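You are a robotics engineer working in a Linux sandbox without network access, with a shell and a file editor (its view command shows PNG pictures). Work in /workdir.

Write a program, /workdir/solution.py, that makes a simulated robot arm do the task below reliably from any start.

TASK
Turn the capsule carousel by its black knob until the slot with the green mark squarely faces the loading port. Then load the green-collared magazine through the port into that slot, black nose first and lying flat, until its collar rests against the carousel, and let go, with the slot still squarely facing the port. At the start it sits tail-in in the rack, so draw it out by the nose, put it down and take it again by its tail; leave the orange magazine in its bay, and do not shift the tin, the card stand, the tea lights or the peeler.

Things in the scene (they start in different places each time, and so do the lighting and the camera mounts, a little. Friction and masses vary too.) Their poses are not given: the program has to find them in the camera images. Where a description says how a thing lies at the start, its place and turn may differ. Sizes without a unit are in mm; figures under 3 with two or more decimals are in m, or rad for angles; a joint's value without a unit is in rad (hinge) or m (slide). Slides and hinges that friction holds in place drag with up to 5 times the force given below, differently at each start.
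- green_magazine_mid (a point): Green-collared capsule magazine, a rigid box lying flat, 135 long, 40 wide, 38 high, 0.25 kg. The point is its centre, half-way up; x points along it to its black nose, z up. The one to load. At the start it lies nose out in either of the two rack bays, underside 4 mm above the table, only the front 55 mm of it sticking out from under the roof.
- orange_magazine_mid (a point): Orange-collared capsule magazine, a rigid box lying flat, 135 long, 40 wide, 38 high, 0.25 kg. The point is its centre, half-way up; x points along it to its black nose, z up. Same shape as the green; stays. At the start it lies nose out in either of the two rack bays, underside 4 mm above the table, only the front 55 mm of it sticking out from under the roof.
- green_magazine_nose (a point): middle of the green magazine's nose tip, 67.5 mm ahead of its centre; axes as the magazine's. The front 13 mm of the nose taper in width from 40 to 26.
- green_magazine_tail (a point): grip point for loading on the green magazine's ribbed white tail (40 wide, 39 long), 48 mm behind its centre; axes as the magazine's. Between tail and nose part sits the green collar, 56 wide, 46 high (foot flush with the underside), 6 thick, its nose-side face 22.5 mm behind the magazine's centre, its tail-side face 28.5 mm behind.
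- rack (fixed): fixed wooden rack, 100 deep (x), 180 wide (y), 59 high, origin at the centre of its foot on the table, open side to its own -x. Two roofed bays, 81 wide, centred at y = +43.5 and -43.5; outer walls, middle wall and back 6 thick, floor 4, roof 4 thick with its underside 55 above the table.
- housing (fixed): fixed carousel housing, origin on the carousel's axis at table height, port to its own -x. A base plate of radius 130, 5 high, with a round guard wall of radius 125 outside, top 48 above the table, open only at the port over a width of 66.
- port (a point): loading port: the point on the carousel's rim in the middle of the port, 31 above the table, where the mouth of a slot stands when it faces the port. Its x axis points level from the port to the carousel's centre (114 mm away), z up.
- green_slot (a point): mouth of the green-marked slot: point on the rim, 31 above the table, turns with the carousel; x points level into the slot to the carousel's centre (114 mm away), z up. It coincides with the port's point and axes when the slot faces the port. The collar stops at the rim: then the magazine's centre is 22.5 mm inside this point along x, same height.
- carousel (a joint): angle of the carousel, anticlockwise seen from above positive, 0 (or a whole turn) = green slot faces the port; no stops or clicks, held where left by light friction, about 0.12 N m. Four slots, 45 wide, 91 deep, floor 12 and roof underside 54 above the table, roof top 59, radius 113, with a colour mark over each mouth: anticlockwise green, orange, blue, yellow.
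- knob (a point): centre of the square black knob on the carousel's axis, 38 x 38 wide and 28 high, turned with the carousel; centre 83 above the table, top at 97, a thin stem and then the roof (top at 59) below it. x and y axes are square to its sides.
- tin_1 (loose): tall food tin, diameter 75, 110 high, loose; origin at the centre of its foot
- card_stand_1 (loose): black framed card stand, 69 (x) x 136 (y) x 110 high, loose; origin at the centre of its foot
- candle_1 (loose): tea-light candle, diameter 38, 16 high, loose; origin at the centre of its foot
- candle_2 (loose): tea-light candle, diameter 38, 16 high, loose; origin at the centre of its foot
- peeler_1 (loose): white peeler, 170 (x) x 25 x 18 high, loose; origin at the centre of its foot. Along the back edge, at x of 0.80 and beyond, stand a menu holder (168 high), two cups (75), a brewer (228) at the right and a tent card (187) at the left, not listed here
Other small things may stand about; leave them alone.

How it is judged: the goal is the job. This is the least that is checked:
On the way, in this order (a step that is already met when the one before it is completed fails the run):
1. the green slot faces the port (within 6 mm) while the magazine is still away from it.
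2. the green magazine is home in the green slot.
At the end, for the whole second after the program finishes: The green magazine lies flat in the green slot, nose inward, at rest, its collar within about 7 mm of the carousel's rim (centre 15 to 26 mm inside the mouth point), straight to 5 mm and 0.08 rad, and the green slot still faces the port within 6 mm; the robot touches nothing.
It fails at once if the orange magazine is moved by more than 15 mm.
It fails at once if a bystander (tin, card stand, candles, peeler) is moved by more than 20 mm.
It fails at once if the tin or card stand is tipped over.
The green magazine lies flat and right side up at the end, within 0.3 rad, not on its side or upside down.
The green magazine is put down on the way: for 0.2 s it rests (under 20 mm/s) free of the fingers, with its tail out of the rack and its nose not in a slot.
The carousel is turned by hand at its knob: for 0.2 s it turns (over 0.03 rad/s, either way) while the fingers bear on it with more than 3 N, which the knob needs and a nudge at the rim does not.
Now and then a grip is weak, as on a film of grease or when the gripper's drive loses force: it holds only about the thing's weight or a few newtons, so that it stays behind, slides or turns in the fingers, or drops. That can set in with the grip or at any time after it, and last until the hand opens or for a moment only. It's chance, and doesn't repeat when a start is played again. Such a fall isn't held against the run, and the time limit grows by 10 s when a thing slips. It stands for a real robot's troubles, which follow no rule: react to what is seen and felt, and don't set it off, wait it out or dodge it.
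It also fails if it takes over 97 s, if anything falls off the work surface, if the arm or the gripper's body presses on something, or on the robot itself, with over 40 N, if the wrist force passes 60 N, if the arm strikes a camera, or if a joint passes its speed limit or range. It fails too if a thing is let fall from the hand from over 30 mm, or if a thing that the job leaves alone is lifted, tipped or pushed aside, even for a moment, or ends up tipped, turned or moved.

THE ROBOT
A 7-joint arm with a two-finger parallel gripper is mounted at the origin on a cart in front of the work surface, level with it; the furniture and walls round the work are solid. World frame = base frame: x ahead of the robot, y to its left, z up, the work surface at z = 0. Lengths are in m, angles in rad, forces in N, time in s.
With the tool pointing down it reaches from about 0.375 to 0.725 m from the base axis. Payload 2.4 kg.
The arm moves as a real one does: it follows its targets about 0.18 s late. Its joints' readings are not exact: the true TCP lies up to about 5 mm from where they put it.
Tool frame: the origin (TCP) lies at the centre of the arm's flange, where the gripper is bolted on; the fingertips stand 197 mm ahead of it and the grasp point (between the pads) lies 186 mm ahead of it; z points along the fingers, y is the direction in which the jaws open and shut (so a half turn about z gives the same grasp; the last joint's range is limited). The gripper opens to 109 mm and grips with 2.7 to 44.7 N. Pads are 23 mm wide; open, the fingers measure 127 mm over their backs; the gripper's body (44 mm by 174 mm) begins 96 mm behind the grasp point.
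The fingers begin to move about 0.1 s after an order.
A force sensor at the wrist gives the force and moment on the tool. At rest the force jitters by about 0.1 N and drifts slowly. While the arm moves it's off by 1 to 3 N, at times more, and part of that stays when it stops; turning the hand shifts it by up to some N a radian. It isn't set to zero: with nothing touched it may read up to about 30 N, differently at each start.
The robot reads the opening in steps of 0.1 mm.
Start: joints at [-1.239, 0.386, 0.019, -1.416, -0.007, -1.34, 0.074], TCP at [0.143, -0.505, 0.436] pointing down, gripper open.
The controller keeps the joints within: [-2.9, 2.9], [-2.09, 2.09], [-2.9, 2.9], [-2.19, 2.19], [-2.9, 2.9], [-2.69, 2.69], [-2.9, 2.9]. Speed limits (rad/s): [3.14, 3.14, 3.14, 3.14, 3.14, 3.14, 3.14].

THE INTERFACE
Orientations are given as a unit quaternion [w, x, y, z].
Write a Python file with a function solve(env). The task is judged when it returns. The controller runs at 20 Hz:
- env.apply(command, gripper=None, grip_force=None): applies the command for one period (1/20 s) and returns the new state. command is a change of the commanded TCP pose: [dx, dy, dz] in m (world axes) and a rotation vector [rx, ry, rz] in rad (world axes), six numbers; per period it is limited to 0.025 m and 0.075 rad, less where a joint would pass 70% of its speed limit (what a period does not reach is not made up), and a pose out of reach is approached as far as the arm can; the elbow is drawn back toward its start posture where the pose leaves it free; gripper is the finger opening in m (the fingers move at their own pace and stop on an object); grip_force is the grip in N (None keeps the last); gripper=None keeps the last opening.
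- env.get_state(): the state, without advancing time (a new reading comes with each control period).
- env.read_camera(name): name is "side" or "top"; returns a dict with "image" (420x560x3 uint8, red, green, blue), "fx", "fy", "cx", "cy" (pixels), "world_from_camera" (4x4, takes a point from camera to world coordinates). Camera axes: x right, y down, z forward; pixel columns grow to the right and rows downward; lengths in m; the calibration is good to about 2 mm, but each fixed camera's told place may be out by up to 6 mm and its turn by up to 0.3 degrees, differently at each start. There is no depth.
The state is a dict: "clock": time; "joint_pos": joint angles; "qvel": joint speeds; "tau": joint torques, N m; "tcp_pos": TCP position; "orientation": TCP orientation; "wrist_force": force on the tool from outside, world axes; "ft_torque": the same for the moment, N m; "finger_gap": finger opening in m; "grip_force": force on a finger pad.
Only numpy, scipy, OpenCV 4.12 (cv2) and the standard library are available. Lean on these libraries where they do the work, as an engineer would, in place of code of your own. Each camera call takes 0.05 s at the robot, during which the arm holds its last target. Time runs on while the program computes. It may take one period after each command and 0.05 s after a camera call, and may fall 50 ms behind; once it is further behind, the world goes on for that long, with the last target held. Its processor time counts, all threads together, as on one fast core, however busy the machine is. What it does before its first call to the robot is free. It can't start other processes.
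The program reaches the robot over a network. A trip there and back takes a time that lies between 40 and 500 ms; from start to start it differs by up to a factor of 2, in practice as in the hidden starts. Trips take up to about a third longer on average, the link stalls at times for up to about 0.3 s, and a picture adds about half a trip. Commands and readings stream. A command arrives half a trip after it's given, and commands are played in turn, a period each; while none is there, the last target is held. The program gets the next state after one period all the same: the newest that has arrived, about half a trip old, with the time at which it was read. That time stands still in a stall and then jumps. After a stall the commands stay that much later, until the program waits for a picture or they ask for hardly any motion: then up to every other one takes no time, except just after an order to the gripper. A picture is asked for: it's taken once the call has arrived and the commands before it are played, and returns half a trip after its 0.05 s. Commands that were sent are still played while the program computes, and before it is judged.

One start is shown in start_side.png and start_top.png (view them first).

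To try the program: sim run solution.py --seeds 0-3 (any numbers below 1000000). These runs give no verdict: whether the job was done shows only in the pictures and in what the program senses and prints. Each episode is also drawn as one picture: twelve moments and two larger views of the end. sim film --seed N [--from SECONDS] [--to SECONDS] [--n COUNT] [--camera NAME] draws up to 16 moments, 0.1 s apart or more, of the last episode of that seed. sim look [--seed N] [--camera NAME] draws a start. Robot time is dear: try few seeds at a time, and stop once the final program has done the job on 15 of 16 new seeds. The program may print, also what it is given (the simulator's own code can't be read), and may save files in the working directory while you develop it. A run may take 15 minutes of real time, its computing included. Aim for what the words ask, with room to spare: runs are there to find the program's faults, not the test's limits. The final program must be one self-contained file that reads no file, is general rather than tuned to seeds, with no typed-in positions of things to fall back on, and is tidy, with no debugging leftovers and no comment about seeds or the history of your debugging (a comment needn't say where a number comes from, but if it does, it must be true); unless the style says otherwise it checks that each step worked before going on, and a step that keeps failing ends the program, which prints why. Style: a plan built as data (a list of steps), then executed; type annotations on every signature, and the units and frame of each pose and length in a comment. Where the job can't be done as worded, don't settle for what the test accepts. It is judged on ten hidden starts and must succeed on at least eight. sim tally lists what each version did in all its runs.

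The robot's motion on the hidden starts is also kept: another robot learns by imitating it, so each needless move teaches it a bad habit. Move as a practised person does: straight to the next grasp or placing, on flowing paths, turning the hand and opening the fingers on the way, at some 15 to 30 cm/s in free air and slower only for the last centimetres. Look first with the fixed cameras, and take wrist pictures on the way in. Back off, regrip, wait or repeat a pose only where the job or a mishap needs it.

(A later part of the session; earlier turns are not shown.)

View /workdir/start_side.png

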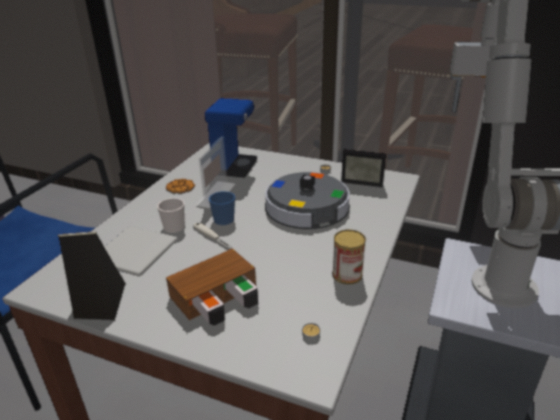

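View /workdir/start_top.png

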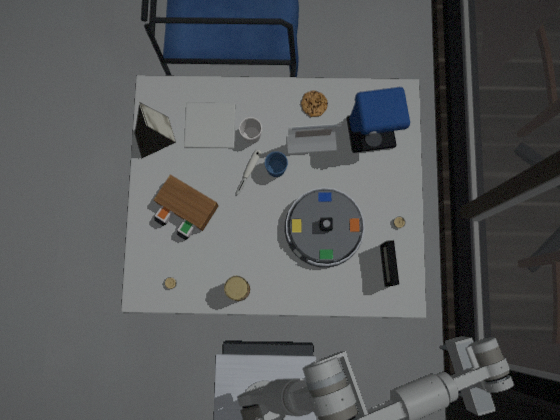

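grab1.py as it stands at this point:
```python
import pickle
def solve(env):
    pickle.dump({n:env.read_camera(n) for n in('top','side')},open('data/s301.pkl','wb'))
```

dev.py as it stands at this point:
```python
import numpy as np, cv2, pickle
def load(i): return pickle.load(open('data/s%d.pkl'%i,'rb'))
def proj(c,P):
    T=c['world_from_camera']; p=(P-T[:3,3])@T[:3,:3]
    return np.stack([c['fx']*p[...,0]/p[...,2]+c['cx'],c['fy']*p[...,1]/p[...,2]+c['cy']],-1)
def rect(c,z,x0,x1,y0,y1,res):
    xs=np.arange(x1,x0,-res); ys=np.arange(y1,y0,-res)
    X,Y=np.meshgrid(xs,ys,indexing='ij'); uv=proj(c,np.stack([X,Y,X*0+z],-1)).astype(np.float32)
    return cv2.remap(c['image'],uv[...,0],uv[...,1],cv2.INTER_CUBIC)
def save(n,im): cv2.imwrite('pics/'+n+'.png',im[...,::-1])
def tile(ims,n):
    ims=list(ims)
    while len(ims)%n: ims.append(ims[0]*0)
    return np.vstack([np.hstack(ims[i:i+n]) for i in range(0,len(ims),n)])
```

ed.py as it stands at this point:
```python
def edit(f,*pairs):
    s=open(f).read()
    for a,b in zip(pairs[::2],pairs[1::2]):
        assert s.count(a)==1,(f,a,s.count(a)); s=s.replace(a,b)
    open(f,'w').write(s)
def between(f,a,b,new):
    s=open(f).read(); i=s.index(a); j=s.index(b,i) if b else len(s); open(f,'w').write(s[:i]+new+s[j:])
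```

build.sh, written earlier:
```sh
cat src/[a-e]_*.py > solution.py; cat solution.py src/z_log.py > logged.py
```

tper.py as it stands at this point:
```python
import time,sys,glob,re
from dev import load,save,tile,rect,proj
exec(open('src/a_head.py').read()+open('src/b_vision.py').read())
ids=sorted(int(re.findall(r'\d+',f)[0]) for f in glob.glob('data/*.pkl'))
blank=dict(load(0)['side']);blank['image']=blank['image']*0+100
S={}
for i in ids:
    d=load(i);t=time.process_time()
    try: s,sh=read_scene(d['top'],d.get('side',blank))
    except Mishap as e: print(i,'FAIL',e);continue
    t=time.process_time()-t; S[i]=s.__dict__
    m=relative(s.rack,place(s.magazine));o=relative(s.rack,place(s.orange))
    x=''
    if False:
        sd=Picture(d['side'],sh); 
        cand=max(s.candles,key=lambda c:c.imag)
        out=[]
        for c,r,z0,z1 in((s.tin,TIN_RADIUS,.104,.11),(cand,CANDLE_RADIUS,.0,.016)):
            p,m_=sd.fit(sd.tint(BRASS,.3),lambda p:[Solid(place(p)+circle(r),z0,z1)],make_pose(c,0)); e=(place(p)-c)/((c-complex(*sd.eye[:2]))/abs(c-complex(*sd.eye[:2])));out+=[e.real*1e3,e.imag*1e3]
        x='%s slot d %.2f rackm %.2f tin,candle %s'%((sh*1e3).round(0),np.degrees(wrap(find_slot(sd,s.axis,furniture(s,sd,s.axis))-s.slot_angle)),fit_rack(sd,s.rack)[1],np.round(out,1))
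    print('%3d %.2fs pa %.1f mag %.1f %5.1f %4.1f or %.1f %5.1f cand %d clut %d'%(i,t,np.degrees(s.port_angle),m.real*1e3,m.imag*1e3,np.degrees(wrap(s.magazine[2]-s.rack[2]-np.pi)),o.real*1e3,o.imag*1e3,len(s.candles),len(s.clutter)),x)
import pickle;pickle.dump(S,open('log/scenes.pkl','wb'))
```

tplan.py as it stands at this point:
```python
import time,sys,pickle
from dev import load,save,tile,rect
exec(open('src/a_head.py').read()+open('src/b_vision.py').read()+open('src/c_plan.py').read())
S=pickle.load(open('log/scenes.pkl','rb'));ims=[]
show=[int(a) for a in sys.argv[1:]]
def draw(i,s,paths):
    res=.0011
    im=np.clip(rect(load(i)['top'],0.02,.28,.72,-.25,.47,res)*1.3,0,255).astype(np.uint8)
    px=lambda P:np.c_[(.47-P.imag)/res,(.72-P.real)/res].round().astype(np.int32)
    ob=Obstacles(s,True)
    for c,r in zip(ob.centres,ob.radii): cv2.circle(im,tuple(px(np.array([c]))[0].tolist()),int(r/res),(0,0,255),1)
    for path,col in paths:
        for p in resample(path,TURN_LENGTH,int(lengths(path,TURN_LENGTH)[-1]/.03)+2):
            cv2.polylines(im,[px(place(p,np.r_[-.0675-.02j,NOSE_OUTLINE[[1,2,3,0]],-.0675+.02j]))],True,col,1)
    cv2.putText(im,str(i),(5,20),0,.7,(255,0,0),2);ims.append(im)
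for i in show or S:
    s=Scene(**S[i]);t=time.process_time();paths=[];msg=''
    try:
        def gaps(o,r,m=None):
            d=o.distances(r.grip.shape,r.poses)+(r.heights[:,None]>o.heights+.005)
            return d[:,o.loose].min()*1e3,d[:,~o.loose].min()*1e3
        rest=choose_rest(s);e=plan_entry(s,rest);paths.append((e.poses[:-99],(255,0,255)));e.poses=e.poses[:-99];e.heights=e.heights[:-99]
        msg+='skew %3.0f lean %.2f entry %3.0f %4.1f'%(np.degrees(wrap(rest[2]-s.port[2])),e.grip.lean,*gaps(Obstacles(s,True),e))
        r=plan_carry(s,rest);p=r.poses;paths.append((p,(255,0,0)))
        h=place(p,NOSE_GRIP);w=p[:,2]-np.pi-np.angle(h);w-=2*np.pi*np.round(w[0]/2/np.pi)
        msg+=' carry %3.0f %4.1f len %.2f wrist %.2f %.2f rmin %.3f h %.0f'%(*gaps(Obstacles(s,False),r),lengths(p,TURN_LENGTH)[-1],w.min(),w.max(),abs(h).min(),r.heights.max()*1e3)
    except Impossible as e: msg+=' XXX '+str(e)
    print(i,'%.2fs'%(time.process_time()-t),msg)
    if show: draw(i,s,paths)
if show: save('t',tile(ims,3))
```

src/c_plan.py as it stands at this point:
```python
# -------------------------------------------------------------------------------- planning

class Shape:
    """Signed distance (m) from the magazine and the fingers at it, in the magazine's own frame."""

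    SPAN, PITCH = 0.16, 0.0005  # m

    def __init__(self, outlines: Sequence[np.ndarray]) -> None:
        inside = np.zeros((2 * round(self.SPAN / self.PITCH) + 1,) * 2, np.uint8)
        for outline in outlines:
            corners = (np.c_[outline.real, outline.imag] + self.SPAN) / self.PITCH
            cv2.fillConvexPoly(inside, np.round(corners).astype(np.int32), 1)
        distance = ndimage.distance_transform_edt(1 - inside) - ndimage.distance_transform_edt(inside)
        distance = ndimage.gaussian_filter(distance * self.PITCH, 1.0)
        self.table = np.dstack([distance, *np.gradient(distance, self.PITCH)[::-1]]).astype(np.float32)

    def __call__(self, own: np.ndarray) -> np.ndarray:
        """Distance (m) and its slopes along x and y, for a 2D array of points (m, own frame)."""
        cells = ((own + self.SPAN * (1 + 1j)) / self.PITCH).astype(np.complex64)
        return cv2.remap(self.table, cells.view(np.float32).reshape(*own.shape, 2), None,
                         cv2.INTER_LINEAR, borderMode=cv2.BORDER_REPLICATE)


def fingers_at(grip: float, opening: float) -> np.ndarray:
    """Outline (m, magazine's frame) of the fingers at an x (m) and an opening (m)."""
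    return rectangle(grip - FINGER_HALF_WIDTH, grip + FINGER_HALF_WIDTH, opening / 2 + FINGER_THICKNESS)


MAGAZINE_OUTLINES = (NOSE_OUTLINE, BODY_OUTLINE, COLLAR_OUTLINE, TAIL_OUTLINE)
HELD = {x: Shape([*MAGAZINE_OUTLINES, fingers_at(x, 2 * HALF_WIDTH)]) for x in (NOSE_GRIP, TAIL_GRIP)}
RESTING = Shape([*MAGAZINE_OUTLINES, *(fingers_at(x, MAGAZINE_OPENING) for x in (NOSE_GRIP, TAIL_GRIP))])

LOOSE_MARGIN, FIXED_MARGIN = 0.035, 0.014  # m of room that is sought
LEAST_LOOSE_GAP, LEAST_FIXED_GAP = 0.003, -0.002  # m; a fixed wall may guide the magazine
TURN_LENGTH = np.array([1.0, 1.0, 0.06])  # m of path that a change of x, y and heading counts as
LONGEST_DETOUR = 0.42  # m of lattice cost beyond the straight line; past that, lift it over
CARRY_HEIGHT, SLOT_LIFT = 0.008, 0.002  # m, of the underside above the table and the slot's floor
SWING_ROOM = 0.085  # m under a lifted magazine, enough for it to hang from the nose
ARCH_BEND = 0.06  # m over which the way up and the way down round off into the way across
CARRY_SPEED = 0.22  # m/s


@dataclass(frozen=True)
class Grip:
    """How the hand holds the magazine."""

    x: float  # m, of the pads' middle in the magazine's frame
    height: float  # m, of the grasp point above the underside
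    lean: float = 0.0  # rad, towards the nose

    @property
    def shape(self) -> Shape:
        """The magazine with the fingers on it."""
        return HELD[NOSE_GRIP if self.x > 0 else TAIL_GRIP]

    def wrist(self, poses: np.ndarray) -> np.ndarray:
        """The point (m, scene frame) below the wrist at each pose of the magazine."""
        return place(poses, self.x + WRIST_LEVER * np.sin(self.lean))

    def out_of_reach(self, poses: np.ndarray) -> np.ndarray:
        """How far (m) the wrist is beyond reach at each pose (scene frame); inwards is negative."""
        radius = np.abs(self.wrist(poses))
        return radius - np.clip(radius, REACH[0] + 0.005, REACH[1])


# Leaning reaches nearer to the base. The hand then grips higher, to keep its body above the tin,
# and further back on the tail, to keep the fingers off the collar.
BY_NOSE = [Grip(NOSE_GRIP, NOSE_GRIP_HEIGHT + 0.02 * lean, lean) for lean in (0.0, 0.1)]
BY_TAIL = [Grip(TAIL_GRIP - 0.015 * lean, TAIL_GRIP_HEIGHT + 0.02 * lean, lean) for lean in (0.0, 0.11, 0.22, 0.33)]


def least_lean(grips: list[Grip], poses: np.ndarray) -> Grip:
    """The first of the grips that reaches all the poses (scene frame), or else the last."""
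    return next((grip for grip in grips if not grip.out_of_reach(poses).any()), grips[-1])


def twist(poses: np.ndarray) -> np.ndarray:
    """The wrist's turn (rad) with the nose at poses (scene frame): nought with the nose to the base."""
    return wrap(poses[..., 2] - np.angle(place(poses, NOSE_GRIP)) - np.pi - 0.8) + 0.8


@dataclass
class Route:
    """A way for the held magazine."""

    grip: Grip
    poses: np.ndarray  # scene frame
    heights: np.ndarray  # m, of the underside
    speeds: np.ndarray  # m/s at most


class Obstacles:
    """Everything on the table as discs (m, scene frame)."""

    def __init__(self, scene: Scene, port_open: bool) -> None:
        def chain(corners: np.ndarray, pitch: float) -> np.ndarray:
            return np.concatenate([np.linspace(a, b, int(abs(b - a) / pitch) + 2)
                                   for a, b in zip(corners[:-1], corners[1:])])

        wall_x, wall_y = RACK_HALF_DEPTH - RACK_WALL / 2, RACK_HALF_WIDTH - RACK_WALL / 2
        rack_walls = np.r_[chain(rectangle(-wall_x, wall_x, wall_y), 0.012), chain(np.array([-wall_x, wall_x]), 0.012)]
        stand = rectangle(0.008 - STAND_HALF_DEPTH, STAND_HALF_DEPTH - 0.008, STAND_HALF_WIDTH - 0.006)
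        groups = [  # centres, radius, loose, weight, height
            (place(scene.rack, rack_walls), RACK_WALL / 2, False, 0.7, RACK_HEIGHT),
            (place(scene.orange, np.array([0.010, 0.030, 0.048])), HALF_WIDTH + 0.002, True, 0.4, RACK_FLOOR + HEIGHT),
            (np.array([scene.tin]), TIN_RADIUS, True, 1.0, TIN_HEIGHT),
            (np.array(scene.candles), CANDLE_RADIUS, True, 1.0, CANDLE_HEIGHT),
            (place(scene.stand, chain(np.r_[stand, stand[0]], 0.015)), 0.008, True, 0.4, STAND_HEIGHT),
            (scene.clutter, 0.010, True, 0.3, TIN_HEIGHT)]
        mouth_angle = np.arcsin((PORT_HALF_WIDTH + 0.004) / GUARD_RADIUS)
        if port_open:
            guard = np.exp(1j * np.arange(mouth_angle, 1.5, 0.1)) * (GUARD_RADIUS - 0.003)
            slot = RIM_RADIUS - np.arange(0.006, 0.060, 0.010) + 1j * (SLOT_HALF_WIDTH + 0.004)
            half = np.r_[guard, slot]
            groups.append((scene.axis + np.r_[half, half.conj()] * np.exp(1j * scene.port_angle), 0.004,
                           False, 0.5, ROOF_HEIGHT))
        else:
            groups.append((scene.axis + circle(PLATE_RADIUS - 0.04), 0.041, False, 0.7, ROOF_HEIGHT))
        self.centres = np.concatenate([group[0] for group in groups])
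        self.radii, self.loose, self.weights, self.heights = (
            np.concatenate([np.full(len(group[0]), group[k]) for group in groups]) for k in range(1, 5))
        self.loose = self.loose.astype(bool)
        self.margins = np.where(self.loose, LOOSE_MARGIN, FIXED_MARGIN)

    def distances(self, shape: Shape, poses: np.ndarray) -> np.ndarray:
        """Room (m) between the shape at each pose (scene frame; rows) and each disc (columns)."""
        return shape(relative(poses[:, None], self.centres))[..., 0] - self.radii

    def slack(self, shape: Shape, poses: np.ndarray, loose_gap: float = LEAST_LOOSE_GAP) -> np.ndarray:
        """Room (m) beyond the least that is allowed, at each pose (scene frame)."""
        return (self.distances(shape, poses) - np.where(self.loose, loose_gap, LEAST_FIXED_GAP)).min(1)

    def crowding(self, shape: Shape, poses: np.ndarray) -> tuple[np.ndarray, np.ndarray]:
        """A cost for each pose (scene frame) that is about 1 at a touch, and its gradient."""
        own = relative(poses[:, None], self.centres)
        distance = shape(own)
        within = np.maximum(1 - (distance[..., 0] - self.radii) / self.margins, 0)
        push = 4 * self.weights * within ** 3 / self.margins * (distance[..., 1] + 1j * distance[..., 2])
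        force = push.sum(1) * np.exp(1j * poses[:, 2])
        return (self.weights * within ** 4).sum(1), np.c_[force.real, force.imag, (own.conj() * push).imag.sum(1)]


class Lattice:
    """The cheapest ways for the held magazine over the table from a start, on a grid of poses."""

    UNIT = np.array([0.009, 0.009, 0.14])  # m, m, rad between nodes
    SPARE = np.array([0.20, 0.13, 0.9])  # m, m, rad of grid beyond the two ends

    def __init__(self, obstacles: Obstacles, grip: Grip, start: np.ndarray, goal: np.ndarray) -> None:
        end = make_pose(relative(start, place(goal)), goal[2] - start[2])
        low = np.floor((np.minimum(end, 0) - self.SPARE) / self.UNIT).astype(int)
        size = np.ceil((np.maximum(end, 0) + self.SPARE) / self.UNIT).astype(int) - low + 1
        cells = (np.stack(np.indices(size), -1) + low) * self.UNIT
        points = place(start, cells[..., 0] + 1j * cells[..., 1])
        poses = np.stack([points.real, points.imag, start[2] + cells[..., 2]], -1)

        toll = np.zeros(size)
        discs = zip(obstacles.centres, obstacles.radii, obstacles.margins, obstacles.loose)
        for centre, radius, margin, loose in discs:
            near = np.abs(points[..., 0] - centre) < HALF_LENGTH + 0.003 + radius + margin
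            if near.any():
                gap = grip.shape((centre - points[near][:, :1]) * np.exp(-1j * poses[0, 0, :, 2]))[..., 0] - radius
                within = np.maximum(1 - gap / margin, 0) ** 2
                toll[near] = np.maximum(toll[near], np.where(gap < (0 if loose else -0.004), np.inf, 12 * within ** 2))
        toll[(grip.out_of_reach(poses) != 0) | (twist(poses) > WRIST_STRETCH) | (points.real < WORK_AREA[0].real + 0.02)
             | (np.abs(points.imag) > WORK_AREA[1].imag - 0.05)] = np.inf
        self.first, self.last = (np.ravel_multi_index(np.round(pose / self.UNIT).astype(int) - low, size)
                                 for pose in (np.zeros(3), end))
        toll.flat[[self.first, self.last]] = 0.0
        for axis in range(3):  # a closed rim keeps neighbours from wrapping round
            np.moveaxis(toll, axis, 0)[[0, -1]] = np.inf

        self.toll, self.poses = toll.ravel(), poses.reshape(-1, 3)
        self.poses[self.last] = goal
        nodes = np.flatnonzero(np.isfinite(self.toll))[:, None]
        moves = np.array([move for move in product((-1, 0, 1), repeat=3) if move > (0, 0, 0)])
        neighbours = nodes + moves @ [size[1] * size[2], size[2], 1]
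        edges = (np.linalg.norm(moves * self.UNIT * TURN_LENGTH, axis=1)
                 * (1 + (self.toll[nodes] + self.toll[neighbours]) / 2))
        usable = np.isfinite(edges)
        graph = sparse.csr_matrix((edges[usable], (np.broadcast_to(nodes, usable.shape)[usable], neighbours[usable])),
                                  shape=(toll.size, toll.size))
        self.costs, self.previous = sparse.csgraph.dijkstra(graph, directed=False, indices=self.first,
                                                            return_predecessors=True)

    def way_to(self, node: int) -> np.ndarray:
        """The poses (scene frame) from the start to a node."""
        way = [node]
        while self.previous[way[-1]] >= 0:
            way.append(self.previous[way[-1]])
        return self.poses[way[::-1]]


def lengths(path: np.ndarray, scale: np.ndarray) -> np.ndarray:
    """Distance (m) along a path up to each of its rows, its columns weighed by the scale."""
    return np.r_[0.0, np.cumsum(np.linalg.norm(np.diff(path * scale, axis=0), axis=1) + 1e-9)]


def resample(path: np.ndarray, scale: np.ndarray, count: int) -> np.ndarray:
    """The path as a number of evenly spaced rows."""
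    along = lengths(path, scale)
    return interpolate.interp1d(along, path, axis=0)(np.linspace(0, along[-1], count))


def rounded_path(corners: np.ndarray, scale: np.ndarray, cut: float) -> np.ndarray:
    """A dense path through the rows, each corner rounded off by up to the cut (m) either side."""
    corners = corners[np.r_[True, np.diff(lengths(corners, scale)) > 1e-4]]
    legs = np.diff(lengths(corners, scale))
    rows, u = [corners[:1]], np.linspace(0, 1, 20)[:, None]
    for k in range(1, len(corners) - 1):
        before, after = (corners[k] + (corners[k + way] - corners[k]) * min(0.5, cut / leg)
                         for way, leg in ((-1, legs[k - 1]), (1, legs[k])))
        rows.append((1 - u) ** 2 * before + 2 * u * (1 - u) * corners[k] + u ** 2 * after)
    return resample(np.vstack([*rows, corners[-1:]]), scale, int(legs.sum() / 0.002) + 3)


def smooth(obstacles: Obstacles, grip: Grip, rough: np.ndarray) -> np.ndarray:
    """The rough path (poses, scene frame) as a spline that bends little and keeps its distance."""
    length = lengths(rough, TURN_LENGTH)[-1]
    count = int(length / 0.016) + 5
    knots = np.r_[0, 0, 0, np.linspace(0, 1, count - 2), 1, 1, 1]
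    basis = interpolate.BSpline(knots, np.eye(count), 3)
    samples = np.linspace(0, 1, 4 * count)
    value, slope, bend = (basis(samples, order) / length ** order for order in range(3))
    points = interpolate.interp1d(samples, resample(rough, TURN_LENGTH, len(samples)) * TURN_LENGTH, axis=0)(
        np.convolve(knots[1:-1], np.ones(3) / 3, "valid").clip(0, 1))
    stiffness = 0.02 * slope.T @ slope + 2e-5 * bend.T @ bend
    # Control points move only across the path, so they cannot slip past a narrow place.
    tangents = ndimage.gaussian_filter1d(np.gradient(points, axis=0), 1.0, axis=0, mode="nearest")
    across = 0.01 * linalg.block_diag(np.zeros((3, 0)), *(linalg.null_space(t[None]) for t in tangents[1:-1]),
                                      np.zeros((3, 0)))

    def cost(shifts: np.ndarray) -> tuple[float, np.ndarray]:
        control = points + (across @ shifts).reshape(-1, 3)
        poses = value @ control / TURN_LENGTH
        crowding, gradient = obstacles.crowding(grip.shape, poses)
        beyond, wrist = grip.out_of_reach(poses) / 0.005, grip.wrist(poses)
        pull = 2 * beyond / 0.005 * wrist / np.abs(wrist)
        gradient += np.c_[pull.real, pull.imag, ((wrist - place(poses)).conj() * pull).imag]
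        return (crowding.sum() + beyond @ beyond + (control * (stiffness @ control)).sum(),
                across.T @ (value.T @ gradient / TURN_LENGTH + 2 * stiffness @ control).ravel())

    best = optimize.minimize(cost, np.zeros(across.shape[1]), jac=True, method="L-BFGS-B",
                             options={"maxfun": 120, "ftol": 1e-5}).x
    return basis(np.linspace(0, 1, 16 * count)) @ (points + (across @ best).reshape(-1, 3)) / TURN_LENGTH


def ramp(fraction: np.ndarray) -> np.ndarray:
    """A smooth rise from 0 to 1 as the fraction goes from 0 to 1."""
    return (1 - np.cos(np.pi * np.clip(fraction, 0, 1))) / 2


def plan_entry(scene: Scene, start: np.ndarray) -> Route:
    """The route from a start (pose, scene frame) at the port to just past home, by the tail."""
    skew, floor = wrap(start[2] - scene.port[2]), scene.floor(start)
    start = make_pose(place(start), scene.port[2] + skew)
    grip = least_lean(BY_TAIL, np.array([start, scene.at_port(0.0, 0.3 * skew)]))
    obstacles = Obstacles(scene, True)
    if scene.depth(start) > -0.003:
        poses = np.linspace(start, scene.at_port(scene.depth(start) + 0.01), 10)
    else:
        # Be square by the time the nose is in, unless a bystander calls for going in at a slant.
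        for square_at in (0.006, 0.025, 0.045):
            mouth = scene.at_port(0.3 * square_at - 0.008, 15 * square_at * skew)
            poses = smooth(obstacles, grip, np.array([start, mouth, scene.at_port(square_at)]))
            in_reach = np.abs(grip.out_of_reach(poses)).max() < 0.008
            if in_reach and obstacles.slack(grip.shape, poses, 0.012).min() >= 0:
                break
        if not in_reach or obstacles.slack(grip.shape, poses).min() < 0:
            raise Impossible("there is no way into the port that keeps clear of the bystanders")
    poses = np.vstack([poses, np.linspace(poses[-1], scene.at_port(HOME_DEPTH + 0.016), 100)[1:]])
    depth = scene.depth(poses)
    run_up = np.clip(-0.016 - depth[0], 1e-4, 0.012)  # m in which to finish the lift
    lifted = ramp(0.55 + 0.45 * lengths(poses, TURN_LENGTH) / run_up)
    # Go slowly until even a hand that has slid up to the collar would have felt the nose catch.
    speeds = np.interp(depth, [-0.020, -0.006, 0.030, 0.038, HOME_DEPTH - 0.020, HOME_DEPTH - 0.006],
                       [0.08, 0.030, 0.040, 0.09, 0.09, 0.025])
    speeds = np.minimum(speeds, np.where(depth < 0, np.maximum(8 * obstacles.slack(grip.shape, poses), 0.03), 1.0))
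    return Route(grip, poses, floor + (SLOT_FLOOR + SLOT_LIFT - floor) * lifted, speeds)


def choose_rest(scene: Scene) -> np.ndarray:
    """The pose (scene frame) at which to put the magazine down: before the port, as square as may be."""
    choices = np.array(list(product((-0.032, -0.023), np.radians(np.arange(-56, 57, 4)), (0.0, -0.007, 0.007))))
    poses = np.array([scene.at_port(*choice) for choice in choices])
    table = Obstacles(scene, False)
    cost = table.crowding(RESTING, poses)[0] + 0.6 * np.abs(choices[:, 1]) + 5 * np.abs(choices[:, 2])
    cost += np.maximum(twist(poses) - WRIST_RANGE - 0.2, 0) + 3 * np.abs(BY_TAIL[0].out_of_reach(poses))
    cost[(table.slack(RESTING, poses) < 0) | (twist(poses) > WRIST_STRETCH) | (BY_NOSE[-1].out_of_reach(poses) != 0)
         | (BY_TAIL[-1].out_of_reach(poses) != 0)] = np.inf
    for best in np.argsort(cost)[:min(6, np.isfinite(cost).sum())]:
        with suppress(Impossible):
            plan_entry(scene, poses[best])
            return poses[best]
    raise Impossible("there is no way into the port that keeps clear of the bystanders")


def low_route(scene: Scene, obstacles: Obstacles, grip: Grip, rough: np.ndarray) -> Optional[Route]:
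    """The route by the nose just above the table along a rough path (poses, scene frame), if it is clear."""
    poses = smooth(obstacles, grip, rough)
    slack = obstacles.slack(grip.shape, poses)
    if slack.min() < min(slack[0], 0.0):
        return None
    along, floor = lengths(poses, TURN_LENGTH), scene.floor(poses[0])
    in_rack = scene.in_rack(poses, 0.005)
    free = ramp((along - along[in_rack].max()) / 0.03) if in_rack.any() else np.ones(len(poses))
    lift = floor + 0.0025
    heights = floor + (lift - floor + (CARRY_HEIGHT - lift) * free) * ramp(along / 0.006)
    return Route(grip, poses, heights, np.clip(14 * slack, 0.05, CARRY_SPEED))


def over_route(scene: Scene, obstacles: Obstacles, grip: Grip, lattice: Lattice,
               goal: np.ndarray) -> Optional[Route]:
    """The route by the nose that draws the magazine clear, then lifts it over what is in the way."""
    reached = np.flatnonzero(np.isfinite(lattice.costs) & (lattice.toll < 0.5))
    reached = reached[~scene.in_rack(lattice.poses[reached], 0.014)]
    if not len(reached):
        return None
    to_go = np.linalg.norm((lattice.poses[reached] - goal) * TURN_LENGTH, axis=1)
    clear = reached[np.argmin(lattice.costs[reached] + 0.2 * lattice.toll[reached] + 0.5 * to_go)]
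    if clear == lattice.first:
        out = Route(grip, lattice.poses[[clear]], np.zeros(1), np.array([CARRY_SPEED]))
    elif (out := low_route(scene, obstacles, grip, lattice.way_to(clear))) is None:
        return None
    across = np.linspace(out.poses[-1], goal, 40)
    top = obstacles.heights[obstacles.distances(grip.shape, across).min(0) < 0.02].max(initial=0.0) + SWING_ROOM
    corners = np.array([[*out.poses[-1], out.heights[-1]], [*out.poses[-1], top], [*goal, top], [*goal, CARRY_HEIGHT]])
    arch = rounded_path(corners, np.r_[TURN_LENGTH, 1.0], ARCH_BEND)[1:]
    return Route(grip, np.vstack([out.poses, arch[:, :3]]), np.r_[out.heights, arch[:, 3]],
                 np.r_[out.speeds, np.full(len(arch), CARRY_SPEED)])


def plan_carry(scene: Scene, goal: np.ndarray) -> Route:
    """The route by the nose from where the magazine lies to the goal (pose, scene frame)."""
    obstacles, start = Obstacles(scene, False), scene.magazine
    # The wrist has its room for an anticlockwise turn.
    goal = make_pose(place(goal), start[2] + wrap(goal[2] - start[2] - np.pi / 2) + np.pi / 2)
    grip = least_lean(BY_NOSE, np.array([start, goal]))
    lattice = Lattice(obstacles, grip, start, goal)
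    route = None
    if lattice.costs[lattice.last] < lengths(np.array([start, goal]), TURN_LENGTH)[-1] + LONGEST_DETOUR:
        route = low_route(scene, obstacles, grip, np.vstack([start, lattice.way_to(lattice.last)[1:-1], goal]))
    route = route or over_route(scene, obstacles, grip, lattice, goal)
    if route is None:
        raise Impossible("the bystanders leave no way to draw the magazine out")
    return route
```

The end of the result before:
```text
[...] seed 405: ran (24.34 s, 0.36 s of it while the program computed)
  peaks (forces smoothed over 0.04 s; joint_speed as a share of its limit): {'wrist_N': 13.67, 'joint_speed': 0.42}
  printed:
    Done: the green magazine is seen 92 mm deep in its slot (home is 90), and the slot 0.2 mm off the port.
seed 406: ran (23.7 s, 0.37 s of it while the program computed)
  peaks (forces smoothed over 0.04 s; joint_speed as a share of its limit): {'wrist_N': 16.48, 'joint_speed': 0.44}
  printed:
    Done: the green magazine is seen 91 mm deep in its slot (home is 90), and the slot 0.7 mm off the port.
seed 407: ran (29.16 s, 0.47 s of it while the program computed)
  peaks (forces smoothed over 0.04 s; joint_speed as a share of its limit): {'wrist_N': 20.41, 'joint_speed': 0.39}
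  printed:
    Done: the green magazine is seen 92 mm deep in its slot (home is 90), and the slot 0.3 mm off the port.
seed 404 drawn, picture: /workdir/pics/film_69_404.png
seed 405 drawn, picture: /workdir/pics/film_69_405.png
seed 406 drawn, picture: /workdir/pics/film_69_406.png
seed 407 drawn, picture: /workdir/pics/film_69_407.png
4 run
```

```bash
cd /workdir && export OMP_NUM_THREADS=1; sed -i 's/s301/s400/' grab1.py; sim run grab1.py --seeds 400 | head -1; python tper.py | grep "^400"; cat > blk.py <<'E'
import pickle,sys
from dev import *
exec(open('solution.py').read())
i=int(sys.argv[1]); s=Scene(**pickle.load(open('log/scenes.pkl','rb'))[i])
print([np.round(relative(s.port,c)*1e3) for c in s.candles], np.round(relative(s.port,place(s.stand))*1e3),np.round(relative(s.port,s.tin)*1e3), abs(place(s.port)))
d=load(i); c=place(s.port,-.05); res=.0005
im=np.clip(rect(d['top'],0.016,c.real-.2,c.real+.2,c.imag-.2,c.imag+.2,res)*1.1,0,255).astype(np.uint8)
px=lambda P:np.c_[(c.imag+.2-P.imag)/res,(c.real+.2-P.real)/res].round().astype(np.int32)
ob=Obstacles(s,True)
for cc,r in zip(ob.centres,ob.radii): cv2.circle(im,tuple(px(np.array([cc]))[0].tolist()),int(r/res),(0,0,255),1)
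for o in MAGAZINE_OUTLINES: cv2.polylines(im,[px(place(s.at_port(0.),o))],True,(255,0,0),1)
save('t',im)
E
python blk.py 400
```

View /workdir/pics/t.png

```text
seed 400: ran (1.66 s)
400 0.22s pa 135.8 mag -40.2  43.1 -0.7 or -42.8 -46.8 cand 2 clut 56 
[np.complex128(200-160j), np.complex128(-411+271j)] (-112-25j) (-285+111j) 0.5150925761115139
```

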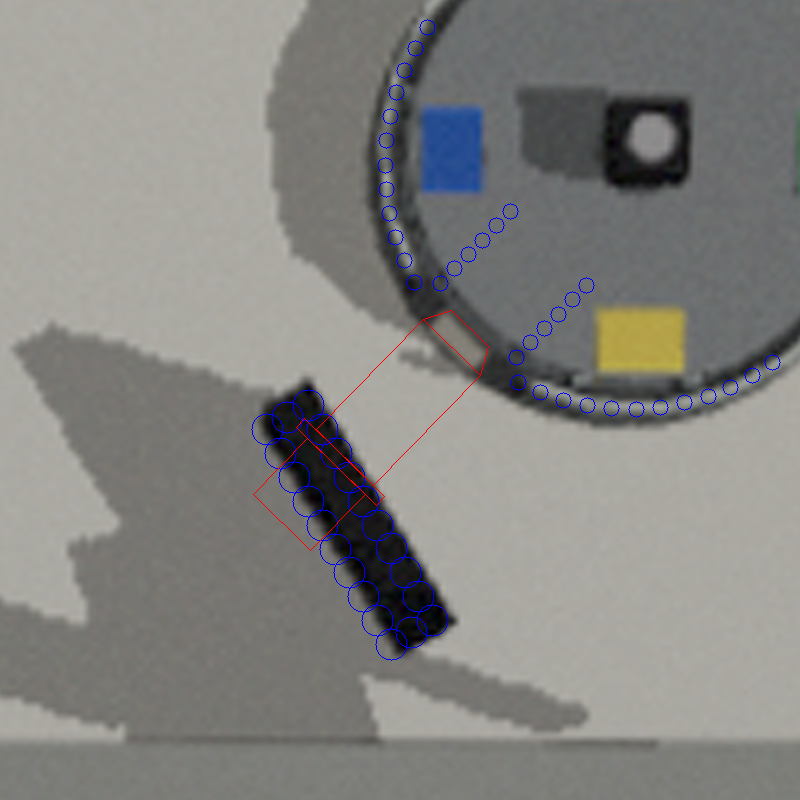

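```bash
cd /workdir && sim run solution.py --seeds 408-411; sim run solution.py --seeds 412-415
```

```text
seed 408: ran (22.4 s, 0.32 s of it while the program computed)
  peaks (forces smoothed over 0.04 s; joint_speed as a share of its limit): {'wrist_N': 11.81, 'joint_speed': 0.62}
  printed:
    Done: the green magazine is seen 93 mm deep in its slot (home is 90), and the slot 0.6 mm off the port.
seed 409: ran (2.1 s, 0.52 s of it while the program computed)
  peaks (forces smoothed over 0.04 s; joint_speed as a share of its limit): {'wrist_N': 0.01, 'joint_speed': 0.0}
  printed:
    Stopped: there is no way into the port that keeps clear of the bystanders.
seed 410: ran (24.22 s, 0.33 s of it while the program computed)
  peaks (forces smoothed over 0.04 s; joint_speed as a share of its limit): {'wrist_N': 12.27, 'joint_speed': 0.41}
  printed:
    Done: the green magazine is seen 93 mm deep in its slot (home is 90), and the slot 1.1 mm off the port.
seed 411: ran (1.82 s, 0.23 s of it while the program computed)
  peaks (forces smoothed over 0.04 s; joint_speed as a share of its limit): {'wrist_N': 0.01, 'joint_speed': 0.0}
  printed:
    Stopped: there is no way into the port that keeps clear of the bystanders.
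seed 408 drawn, picture: /workdir/pics/film_74_408.png
seed 410 drawn, picture: /workdir/pics/film_74_410.png
4 run
seed 412: ran (23.29 s, 0.32 s of it while the program computed)
  peaks (forces smoothed over 0.04 s; joint_speed as a share of its limit): {'wrist_N': 13.09, 'joint_speed': 0.4}
  printed:
    Done: the green magazine is seen 94 mm deep in its slot (home is 90), and the slot 0.5 mm off the port.
seed 413: ran (24.75 s, 0.43 s of it while the program computed)
  peaks (forces smoothed over 0.04 s; joint_speed as a share of its limit): {'wrist_N': 23.66, 'joint_speed': 0.73}
  printed:
    While trying to draw the magazine out and put it down: the magazine slipped in the fingers.
    While trying to draw the magazine out and put it down: the magazine slipped in the fingers.
    Done: the green magazine is seen 88 mm deep in its slot (home is 90), and the slot 0.5 mm off the port.
seed 414: ran (25.71 s, 0.33 s of it while the program computed)
  peaks (forces smoothed over 0.04 s; joint_speed as a share of its limit): {'wrist_N': 21.33, 'joint_speed': 0.39}
  printed:
    Done: the green magazine is seen 92 mm deep in its slot (home is 90), and the slot 0.6 mm off the port.
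seed 415: ran (22.92 s, 0.37 s of it while the program computed)
  peaks (forces smoothed over 0.04 s; joint_speed as a share of its limit): {'wrist_N': 13.19, 'joint_speed': 0.42}
  printed:
    Done: the green magazine is seen 92 mm deep in its slot (home is 90), and the slot 0.6 mm off the port.
seed 412 drawn, picture: /workdir/pics/film_78_412.png
seed 413 drawn, picture: /workdir/pics/film_78_413.png
seed 414 drawn, picture: /workdir/pics/film_78_414.png
seed 415 drawn, picture: /workdir/pics/film_78_415.png
4 run
```

```bash
cd /workdir && export OMP_NUM_THREADS=1; for s in 409 411; do sed -i -E "s/s[0-9]{3}\.pkl/s$s.pkl/" grab1.py; sim run grab1.py --seeds $s | head -1; done; python tper.py | grep "^4"; for s in 409 411; do python blk.py $s; cp pics/t.png pics/b$s.png; done; python -c "
import cv2,numpy as np
cv2.imwrite('pics/t.png',np.hstack([cv2.imread('pics/b%d.png'%s) for s in (409,411)]))"
```

View /workdir/pics/t.png

```text
seed 409: ran (1.58 s)
seed 411: ran (1.58 s)
400 0.23s pa 135.8 mag -40.2  43.1 -0.7 or -42.8 -46.8 cand 2 clut 56 
409 0.23s pa 152.7 mag -37.0  43.1 -0.1 or -39.4 -43.3 cand 2 clut 17 
411 0.23s pa 148.8 mag -40.3  43.5 -1.7 or -39.6 -44.5 cand 2 clut 10 
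[np.complex128(221-290j), np.complex128(-243+270j)] (51-298j) (-108+55j) 0.4599132684837098
[np.complex128(222-314j), np.complex128(-274+159j)] (93-335j) (-95-2j) 0.47716304691529127
Traceback (most recent call last):
  File "<string>", line 3, in <module>
    cv2.imwrite('pics/t.png',np.hstack([cv2.imread('pics/b%d.png'%s) for s in (409,411)]))
                             ~~~~~~~~~^^^^^^^^^^^^^^^^^^^^^^^^^^^^^^^^^^^^^^^^^^^^^^^^^^^
ValueError: all the input array dimensions except for the concatenation axis must match exactly, but along dimension 0, the array at index 0 has size 800 and the array at index 1 has size 801
```

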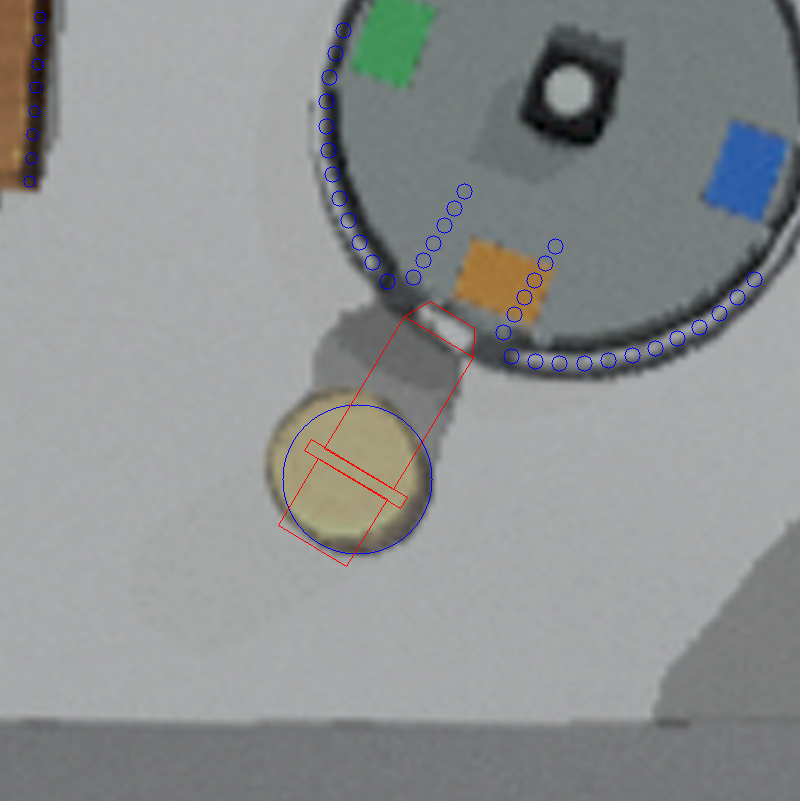

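```bash
cd /workdir && export OMP_NUM_THREADS=1; cat > dbg.py <<'E'
import pickle,sys
exec(open('solution.py').read())
scene=Scene(**pickle.load(open('log/scenes.pkl','rb'))[int(sys.argv[1])])
choices = np.array(list(product((-0.032, -0.023), np.radians(np.arange(-56, 57, 4)), (0.0, -0.007, 0.007))))
poses = np.array([scene.at_port(*choice) for choice in choices]); table = Obstacles(scene, False)
sl=table.slack(RESTING, poses); cost = table.crowding(RESTING, poses)[0] + 0.6 * np.abs(choices[:, 1]) + 5 * np.abs(choices[:, 2])
cost += np.maximum(twist(poses) - WRIST_RANGE - 0.2, 0) + 3 * np.abs(BY_TAIL[0].out_of_reach(poses)); cost[sl<0]=np.inf
ob=Obstacles(scene,True)
for k in np.argsort(cost)[:10]:
    start=poses[k]; skew=choices[k,1]; o=''
    grip = least_lean(BY_TAIL, np.array([start, scene.at_port(0.0, 0.3 * skew)]))
    for square_at in (0.006, 0.025, 0.045,.06):
        mouth = scene.at_port(0.3 * square_at - 0.008, 15 * square_at * skew)
        p = smooth(ob, grip, np.array([start, mouth, scene.at_port(square_at)])); d=ob.distances(grip.shape,p)
        o+=' | %.0f %.1f %.1f'%(np.abs(grip.out_of_reach(p)).max()*1e3,d[:,ob.loose].min()*1e3,d[:,~ob.loose].min()*1e3)
    print(np.round(choices[k]*[1e3,57.3,1e3]),'cost %.2f twist %.2f reach %.3f %.3f lean %.2f'%(cost[k],twist(poses[k]),BY_NOSE[-1].out_of_reach(poses[k]),BY_TAIL[-1].out_of_reach(poses[k]),grip.lean),o)
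E
for i in 409 301 162; do python dbg.py $i; echo; done
```

```text
[-32.  16.  -7.] cost 0.65 twist 2.99 reach 0.000 0.000 lean 0.33  | 0 -11.5 6.9 | 0 -11.2 2.2 | 0 -2.2 0.6 | 0 7.0 0.4
[-32.  20.  -7.] cost 0.66 twist 3.07 reach 0.000 0.000 lean 0.33  | 0 -11.5 6.4 | 0 -11.2 2.1 | 0 -2.2 0.7 | 0 6.8 0.5
[-23.  12.  -7.] cost 0.68 twist 2.91 reach 0.000 0.000 lean 0.22  | 0 -11.5 7.0 | 0 -11.2 2.2 | 0 -2.2 0.5 | 0 7.2 0.3
[-32.  24.  -7.] cost 0.74 twist 3.15 reach 0.000 0.000 lean 0.33  | 0 -11.5 6.1 | 0 -11.2 2.1 | 0 -2.2 0.7 | 0 6.6 0.5
[-32.  12.  -7.] cost 0.74 twist 2.91 reach 0.000 0.000 lean 0.33  | 0 -11.5 7.5 | 0 -11.2 2.2 | 0 -2.2 0.5 | 0 7.1 0.3
[-23.  16.  -7.] cost 0.75 twist 2.99 reach 0.000 0.000 lean 0.22  | 0 -11.5 6.7 | 0 -11.2 2.2 | 0 -2.2 0.6 | 0 7.0 0.4
[-32.  24.   0.] cost 0.76 twist 3.14 reach 0.000 0.000 lean 0.33  | 0 -11.5 6.0 | 0 -11.2 2.1 | 0 -2.2 0.7 | 0 6.6 0.5
[-32.  20.   0.] cost 0.77 twist 3.05 reach 0.000 0.000 lean 0.33  | 0 -11.5 6.4 | 0 -11.2 2.1 | 0 -2.2 0.6 | 0 6.8 0.5
[-23.   8.  -7.] cost 0.78 twist 2.84 reach 0.000 0.000 lean 0.22  | 0 -11.5 7.4 | 0 -11.2 2.2 | 0 -2.2 0.5 | 0 7.2 0.2
[-32.  28.   0.] cost 0.83 twist 3.22 reach 0.000 0.000 lean 0.33  | 0 -11.5 5.9 | 0 -11.2 2.1 | 0 -2.2 0.8 | 0 6.4 0.6

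[-32. -32.   7.] cost 0.46 twist 2.50 reach 0.000 0.000 lean 0.00  | 0 -11.6 7.8 | 0 -14.3 1.8 | 0 -14.3 0.0 | 0 -8.1 -0.7
[-32. -28.   7.] cost 0.48 twist 2.58 reach 0.000 0.000 lean 0.00  | 0 -11.6 7.8 | 0 -14.3 1.8 | 0 -14.3 -0.1 | 0 -8.1 -0.7
[-32. -36.   7.] cost 0.49 twist 2.43 reach 0.000 0.000 lean 0.00  | 0 -11.6 7.4 | 0 -14.3 1.8 | 0 -14.3 0.1 | 0 -8.1 -0.5
[-32. -24.   7.] cost 0.57 twist 2.66 reach 0.000 0.000 lean 0.00  | 0 -11.6 7.3 | 0 -14.3 1.8 | 0 -14.3 -0.2 | 0 -8.1 -0.8
[-32. -40.   7.] cost 0.59 twist 2.35 reach 0.000 0.000 lean 0.00  | 0 -11.6 7.0 | 0 -14.3 1.8 | 0 -14.3 0.3 | 0 -8.1 -0.3
[-32. -36.   0.] cost 0.60 twist 2.44 reach 0.000 0.000 lean 0.00  | 0 -11.6 7.0 | 0 -14.3 1.8 | 0 -14.3 0.1 | 0 -8.1 -0.5
[-32. -32.   0.] cost 0.61 twist 2.52 reach 0.000 0.000 lean 0.00  | 0 -11.6 7.8 | 0 -14.3 1.8 | 0 -14.3 0.0 | 0 -8.1 -0.6
[-32. -40.   0.] cost 0.71 twist 2.37 reach 0.000 0.000 lean 0.00  | 0 -11.6 6.8 | 0 -14.3 1.8 | 0 -14.3 0.3 | 0 -8.1 -0.4
[-32. -28.   0.] cost 0.71 twist 2.59 reach 0.000 0.000 lean 0.00  | 0 -11.6 7.7 | 0 -14.3 1.8 | 0 -14.3 -0.1 | 0 -8.1 -0.7
[-32. -20.   7.] cost 0.76 twist 2.74 reach 0.000 0.000 lean 0.00  | 0 -11.6 7.1 | 0 -14.3 1.9 | 0 -14.3 -0.2 | 0 -8.1 -0.9

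[-32. -32.   7.] cost 0.43 twist 2.40 reach 0.000 0.000 lean 0.00  | 0 0.2 5.2 | 0 -8.1 2.3 | 0 -9.3 0.6 | 0 -9.3 -0.2
[-32. -28.   7.] cost 0.43 twist 2.48 reach 0.000 0.000 lean 0.00  | 0 0.2 5.7 | 0 -8.1 2.3 | 0 -9.3 0.4 | 0 -9.3 -0.3
[-32. -36.   7.] cost 0.49 twist 2.33 reach 0.000 0.000 lean 0.00  | 0 0.2 5.1 | 0 -8.1 2.4 | 0 -9.3 0.7 | 0 -9.3 -0.0
[-32. -24.   7.] cost 0.50 twist 2.55 reach 0.000 0.000 lean 0.00  | 0 0.2 6.4 | 0 -8.1 2.2 | 0 -9.3 0.3 | 0 -9.3 -0.4
[-32. -32.   0.] cost 0.55 twist 2.41 reach 0.000 0.000 lean 0.00  | 0 0.2 5.2 | 0 -8.1 2.3 | 0 -9.3 0.6 | 0 -9.3 -0.2
[-32. -36.   0.] cost 0.57 twist 2.34 reach 0.000 0.000 lean 0.00  | 0 0.2 5.1 | 0 -8.1 2.4 | 0 -9.3 0.7 | 0 -9.3 -0.0
[-32. -40.   7.] cost 0.61 twist 2.25 reach 0.000 0.000 lean 0.00  | 0 0.2 5.1 | 0 -8.1 2.4 | 0 -9.3 0.9 | 0 -9.3 0.1
[-32. -28.   0.] cost 0.65 twist 2.49 reach 0.000 0.000 lean 0.00  | 0 0.2 5.5 | 0 -8.1 2.2 | 0 -9.3 0.4 | 0 -9.3 -0.3
[-32. -20.   7.] cost 0.66 twist 2.63 reach 0.000 0.000 lean 0.00  | 0 0.2 6.5 | 0 -8.1 2.2 | 0 -9.3 0.3 | 0 -9.3 -0.5
[-32. -40.   0.] cost 0.72 twist 2.26 reach 0.000 0.000 lean 0.00  | 0 0.2 5.2 | 0 -8.1 2.4 | 0 -9.3 0.9 | 0 -9.3 0.2
```

```bash
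cd /workdir && export OMP_NUM_THREADS=1; python - <<'E'
from ed import *
between('src/c_plan.py','    if scene.depth(start) > -0.003:\n        poses','    depth = scene.depth(poses)\n    run_up','''
    def completed(poses: np.ndarray) -> np.ndarray:
        return np.vstack([poses, np.linspace(poses[-1], scene.at_port(HOME_DEPTH + 0.016), 100)[1:]])

    def room(poses: np.ndarray) -> float:
        """The least gap (m) to a bystander on the way home; nought if the way is not possible."""
        gaps = obstacles.distances(grip.shape, poses[scene.depth(poses) < HOME_DEPTH - 0.004])
        possible = np.abs(grip.out_of_reach(poses)).max() < 0.008 and gaps.min() > LEAST_FIXED_GAP
        return gaps[:, obstacles.loose].min() * possible

    if scene.depth(start) > -0.003:
        poses = completed(np.linspace(start, scene.at_port(scene.depth(start) + 0.01), 10))
    else:
        # Be square by the time the nose is in, unless a bystander calls for going in at a slant.
        ways = []
        for square_at in (0.006, 0.025, 0.045, 0.060, 0.075):
            mouth = scene.at_port(0.3 * square_at - 0.008, min(15 * square_at, 0.8) * skew)
            ways.append(completed(smooth(obstacles, grip, np.array([start, mouth, scene.at_port(square_at)]))))
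            if room(ways[-1]) > 0.012:
                break
        poses = max(ways, key=room)
        if room(poses) < LEAST_LOOSE_GAP:
            raise Impossible("there is no way into the port that keeps clear of the bystanders")
''')
edit('src/c_plan.py',"np.arange(0.006, 0.060, 0.010)","np.arange(0.006, 0.080, 0.010)",
"""    speeds = np.minimum(speeds, np.where(depth < 0, np.maximum(8 * obstacles.slack(grip.shape, poses), 0.03), 1.0))
""","""    gaps = obstacles.distances(grip.shape, poses)[:, obstacles.loose].min(1)
    speeds = np.minimum(speeds, np.maximum(5 * gaps, 0.03))
""",
'''poses: np.ndarray, loose_gap: float = LEAST_LOOSE_GAP) -> np.ndarray:''','poses: np.ndarray) -> np.ndarray:',"np.where(self.loose, loose_gap, LEAST_FIXED_GAP)","np.where(self.loose, LEAST_LOOSE_GAP, LEAST_FIXED_GAP)")
E
sh build.sh; cp o1.txt o0.txt; sed -i 's/e.poses=e.poses\[:-99\];e.heights=e.heights\[:-99\]/m=s.depth(e.poses)<.085;e.poses=e.poses[m];e.heights=e.heights[m]/' tplan.py; python tplan.py > o1.txt; grep XXX o1.txt; awk '{for(i=1;i<NF;i++) if($i=="entry" && ($(i+1)<15 || $(i+2)<1.5)) print}' o1.txt
```

```text
3 0.10s  XXX there is no way into the port that keeps clear of the bystanders
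116 0.43s  XXX there is no way into the port that keeps clear of the bystanders
129 0.47s  XXX there is no way into the port that keeps clear of the bystanders
162 0.40s  XXX there is no way into the port that keeps clear of the bystanders
171 0.45s  XXX there is no way into the port that keeps clear of the bystanders
173 0.47s  XXX there is no way into the port that keeps clear of the bystanders
185 0.43s  XXX there is no way into the port that keeps clear of the bystanders
301 0.46s  XXX there is no way into the port that keeps clear of the bystanders
400 0.00s  XXX there is no way into the port that keeps clear of the bystanders
411 0.00s  XXX there is no way into the port that keeps clear of the bystanders
1 0.12s skew  28 lean 0.22 entry  13  2.3 carry  26 10.4 len 0.39 wrist -0.12 3.05 rmin 0.416 h 8
102 0.15s skew   8 lean 0.00 entry  11  2.3 carry   8  3.7 len 0.20 wrist -0.33 2.31 rmin 0.479 h 8
105 0.06s skew   0 lean 0.00 entry  14  2.5 carry  14  6.3 len 0.36 wrist -0.65 2.46 rmin 0.439 h 195
136 0.28s skew -20 lean 0.00 entry   6  2.5 carry  28 10.1 len 0.43 wrist -0.38 2.29 rmin 0.465 h 8
149 0.23s skew  24 lean 0.22 entry   8  0.9 carry  25 11.2 len 0.50 wrist -0.75 3.01 rmin 0.413 h 195
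195 0.15s skew  24 lean 0.22 entry  14  2.5 carry  27  9.7 len 0.53 wrist -0.64 3.29 rmin 0.432 h 8
409 0.24s skew  16 lean 0.33 entry   7  0.3 carry  24 12.0 len 0.55 wrist -1.05 2.99 rmin 0.394 h 195
```

```bash
cd /workdir && export OMP_NUM_THREADS=1; python - <<'E'
from ed import *
edit('src/c_plan.py',"HELD = {x:","BARE = Shape(MAGAZINE_OUTLINES)\nHELD = {x:",
"""        self.margins = np.where(self.loose, LOOSE_MARGIN, FIXED_MARGIN)
""","""        self.margins = np.where(self.loose, LOOSE_MARGIN, FIXED_MARGIN)
        self.below_fingers = port_open & (self.heights <= CANDLE_HEIGHT)  # with the magazine at the slot's height

    def measure(self, shape: Shape, own: np.ndarray) -> np.ndarray:
        \"\"\"The shape's distance (m) and slopes at the discs' centres (m, magazine's frame; columns).\"\"\"
        found = shape(own)
        if self.below_fingers.any():
            found[:, self.below_fingers] = BARE(own[:, self.below_fingers].copy())
        return found
""",
"return shape(relative(poses[:, None], self.centres))[..., 0]","return self.measure(shape, relative(poses[:, None], self.centres))[..., 0]",
"        distance = shape(own)\n        within","        distance = self.measure(shape, own)\n        within")
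E
sh build.sh; python tplan.py > o1.txt; grep XXX o1.txt|cut -c1-10|xargs; awk '{for(i=1;i<NF;i++) if($i=="entry" && ($(i+1)<15 || $(i+2)<1.5)) print}' o1.txt; python tplan.py 409 301 136 | cat
```

View /workdir/pics/t.png

```text
3 0.11s X 116 0.50s 129 0.57s 162 0.48s 171 0.52s 173 0.55s 185 0.46s 400 0.00s 411 0.00s
1 0.12s skew  28 lean 0.22 entry  13  2.3 carry  26 10.4 len 0.39 wrist -0.12 3.05 rmin 0.416 h 8
102 0.16s skew   8 lean 0.00 entry  11  2.3 carry   8  3.7 len 0.20 wrist -0.33 2.31 rmin 0.479 h 8
105 0.06s skew   0 lean 0.00 entry  14  2.5 carry  14  6.3 len 0.36 wrist -0.65 2.46 rmin 0.439 h 195
136 0.33s skew -20 lean 0.00 entry   6  2.5 carry  28 10.1 len 0.43 wrist -0.38 2.29 rmin 0.465 h 8
149 0.24s skew  24 lean 0.22 entry   8  0.9 carry  25 11.2 len 0.50 wrist -0.75 3.01 rmin 0.413 h 195
195 0.18s skew  24 lean 0.22 entry  14  2.5 carry  27  9.7 len 0.53 wrist -0.64 3.29 rmin 0.432 h 8
301 0.32s skew -32 lean 0.00 entry   3  0.3 carry  28  8.8 len 0.50 wrist -0.29 2.50 rmin 0.482 h 8
409 0.28s skew  16 lean 0.33 entry   7  0.3 carry  24 12.0 len 0.55 wrist -1.05 2.99 rmin 0.394 h 195
409 0.28s skew  16 lean 0.33 entry   7  0.3 carry  24 12.0 len 0.55 wrist -1.05 2.99 rmin 0.394 h 195
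301 0.31s skew -32 lean 0.00 entry   3  0.3 carry  28  8.8 len 0.50 wrist -0.29 2.50 rmin 0.482 h 8
136 0.30s skew -20 lean 0.00 entry   6  2.5 carry  28 10.1 len 0.43 wrist -0.38 2.29 rmin 0.465 h 8
```

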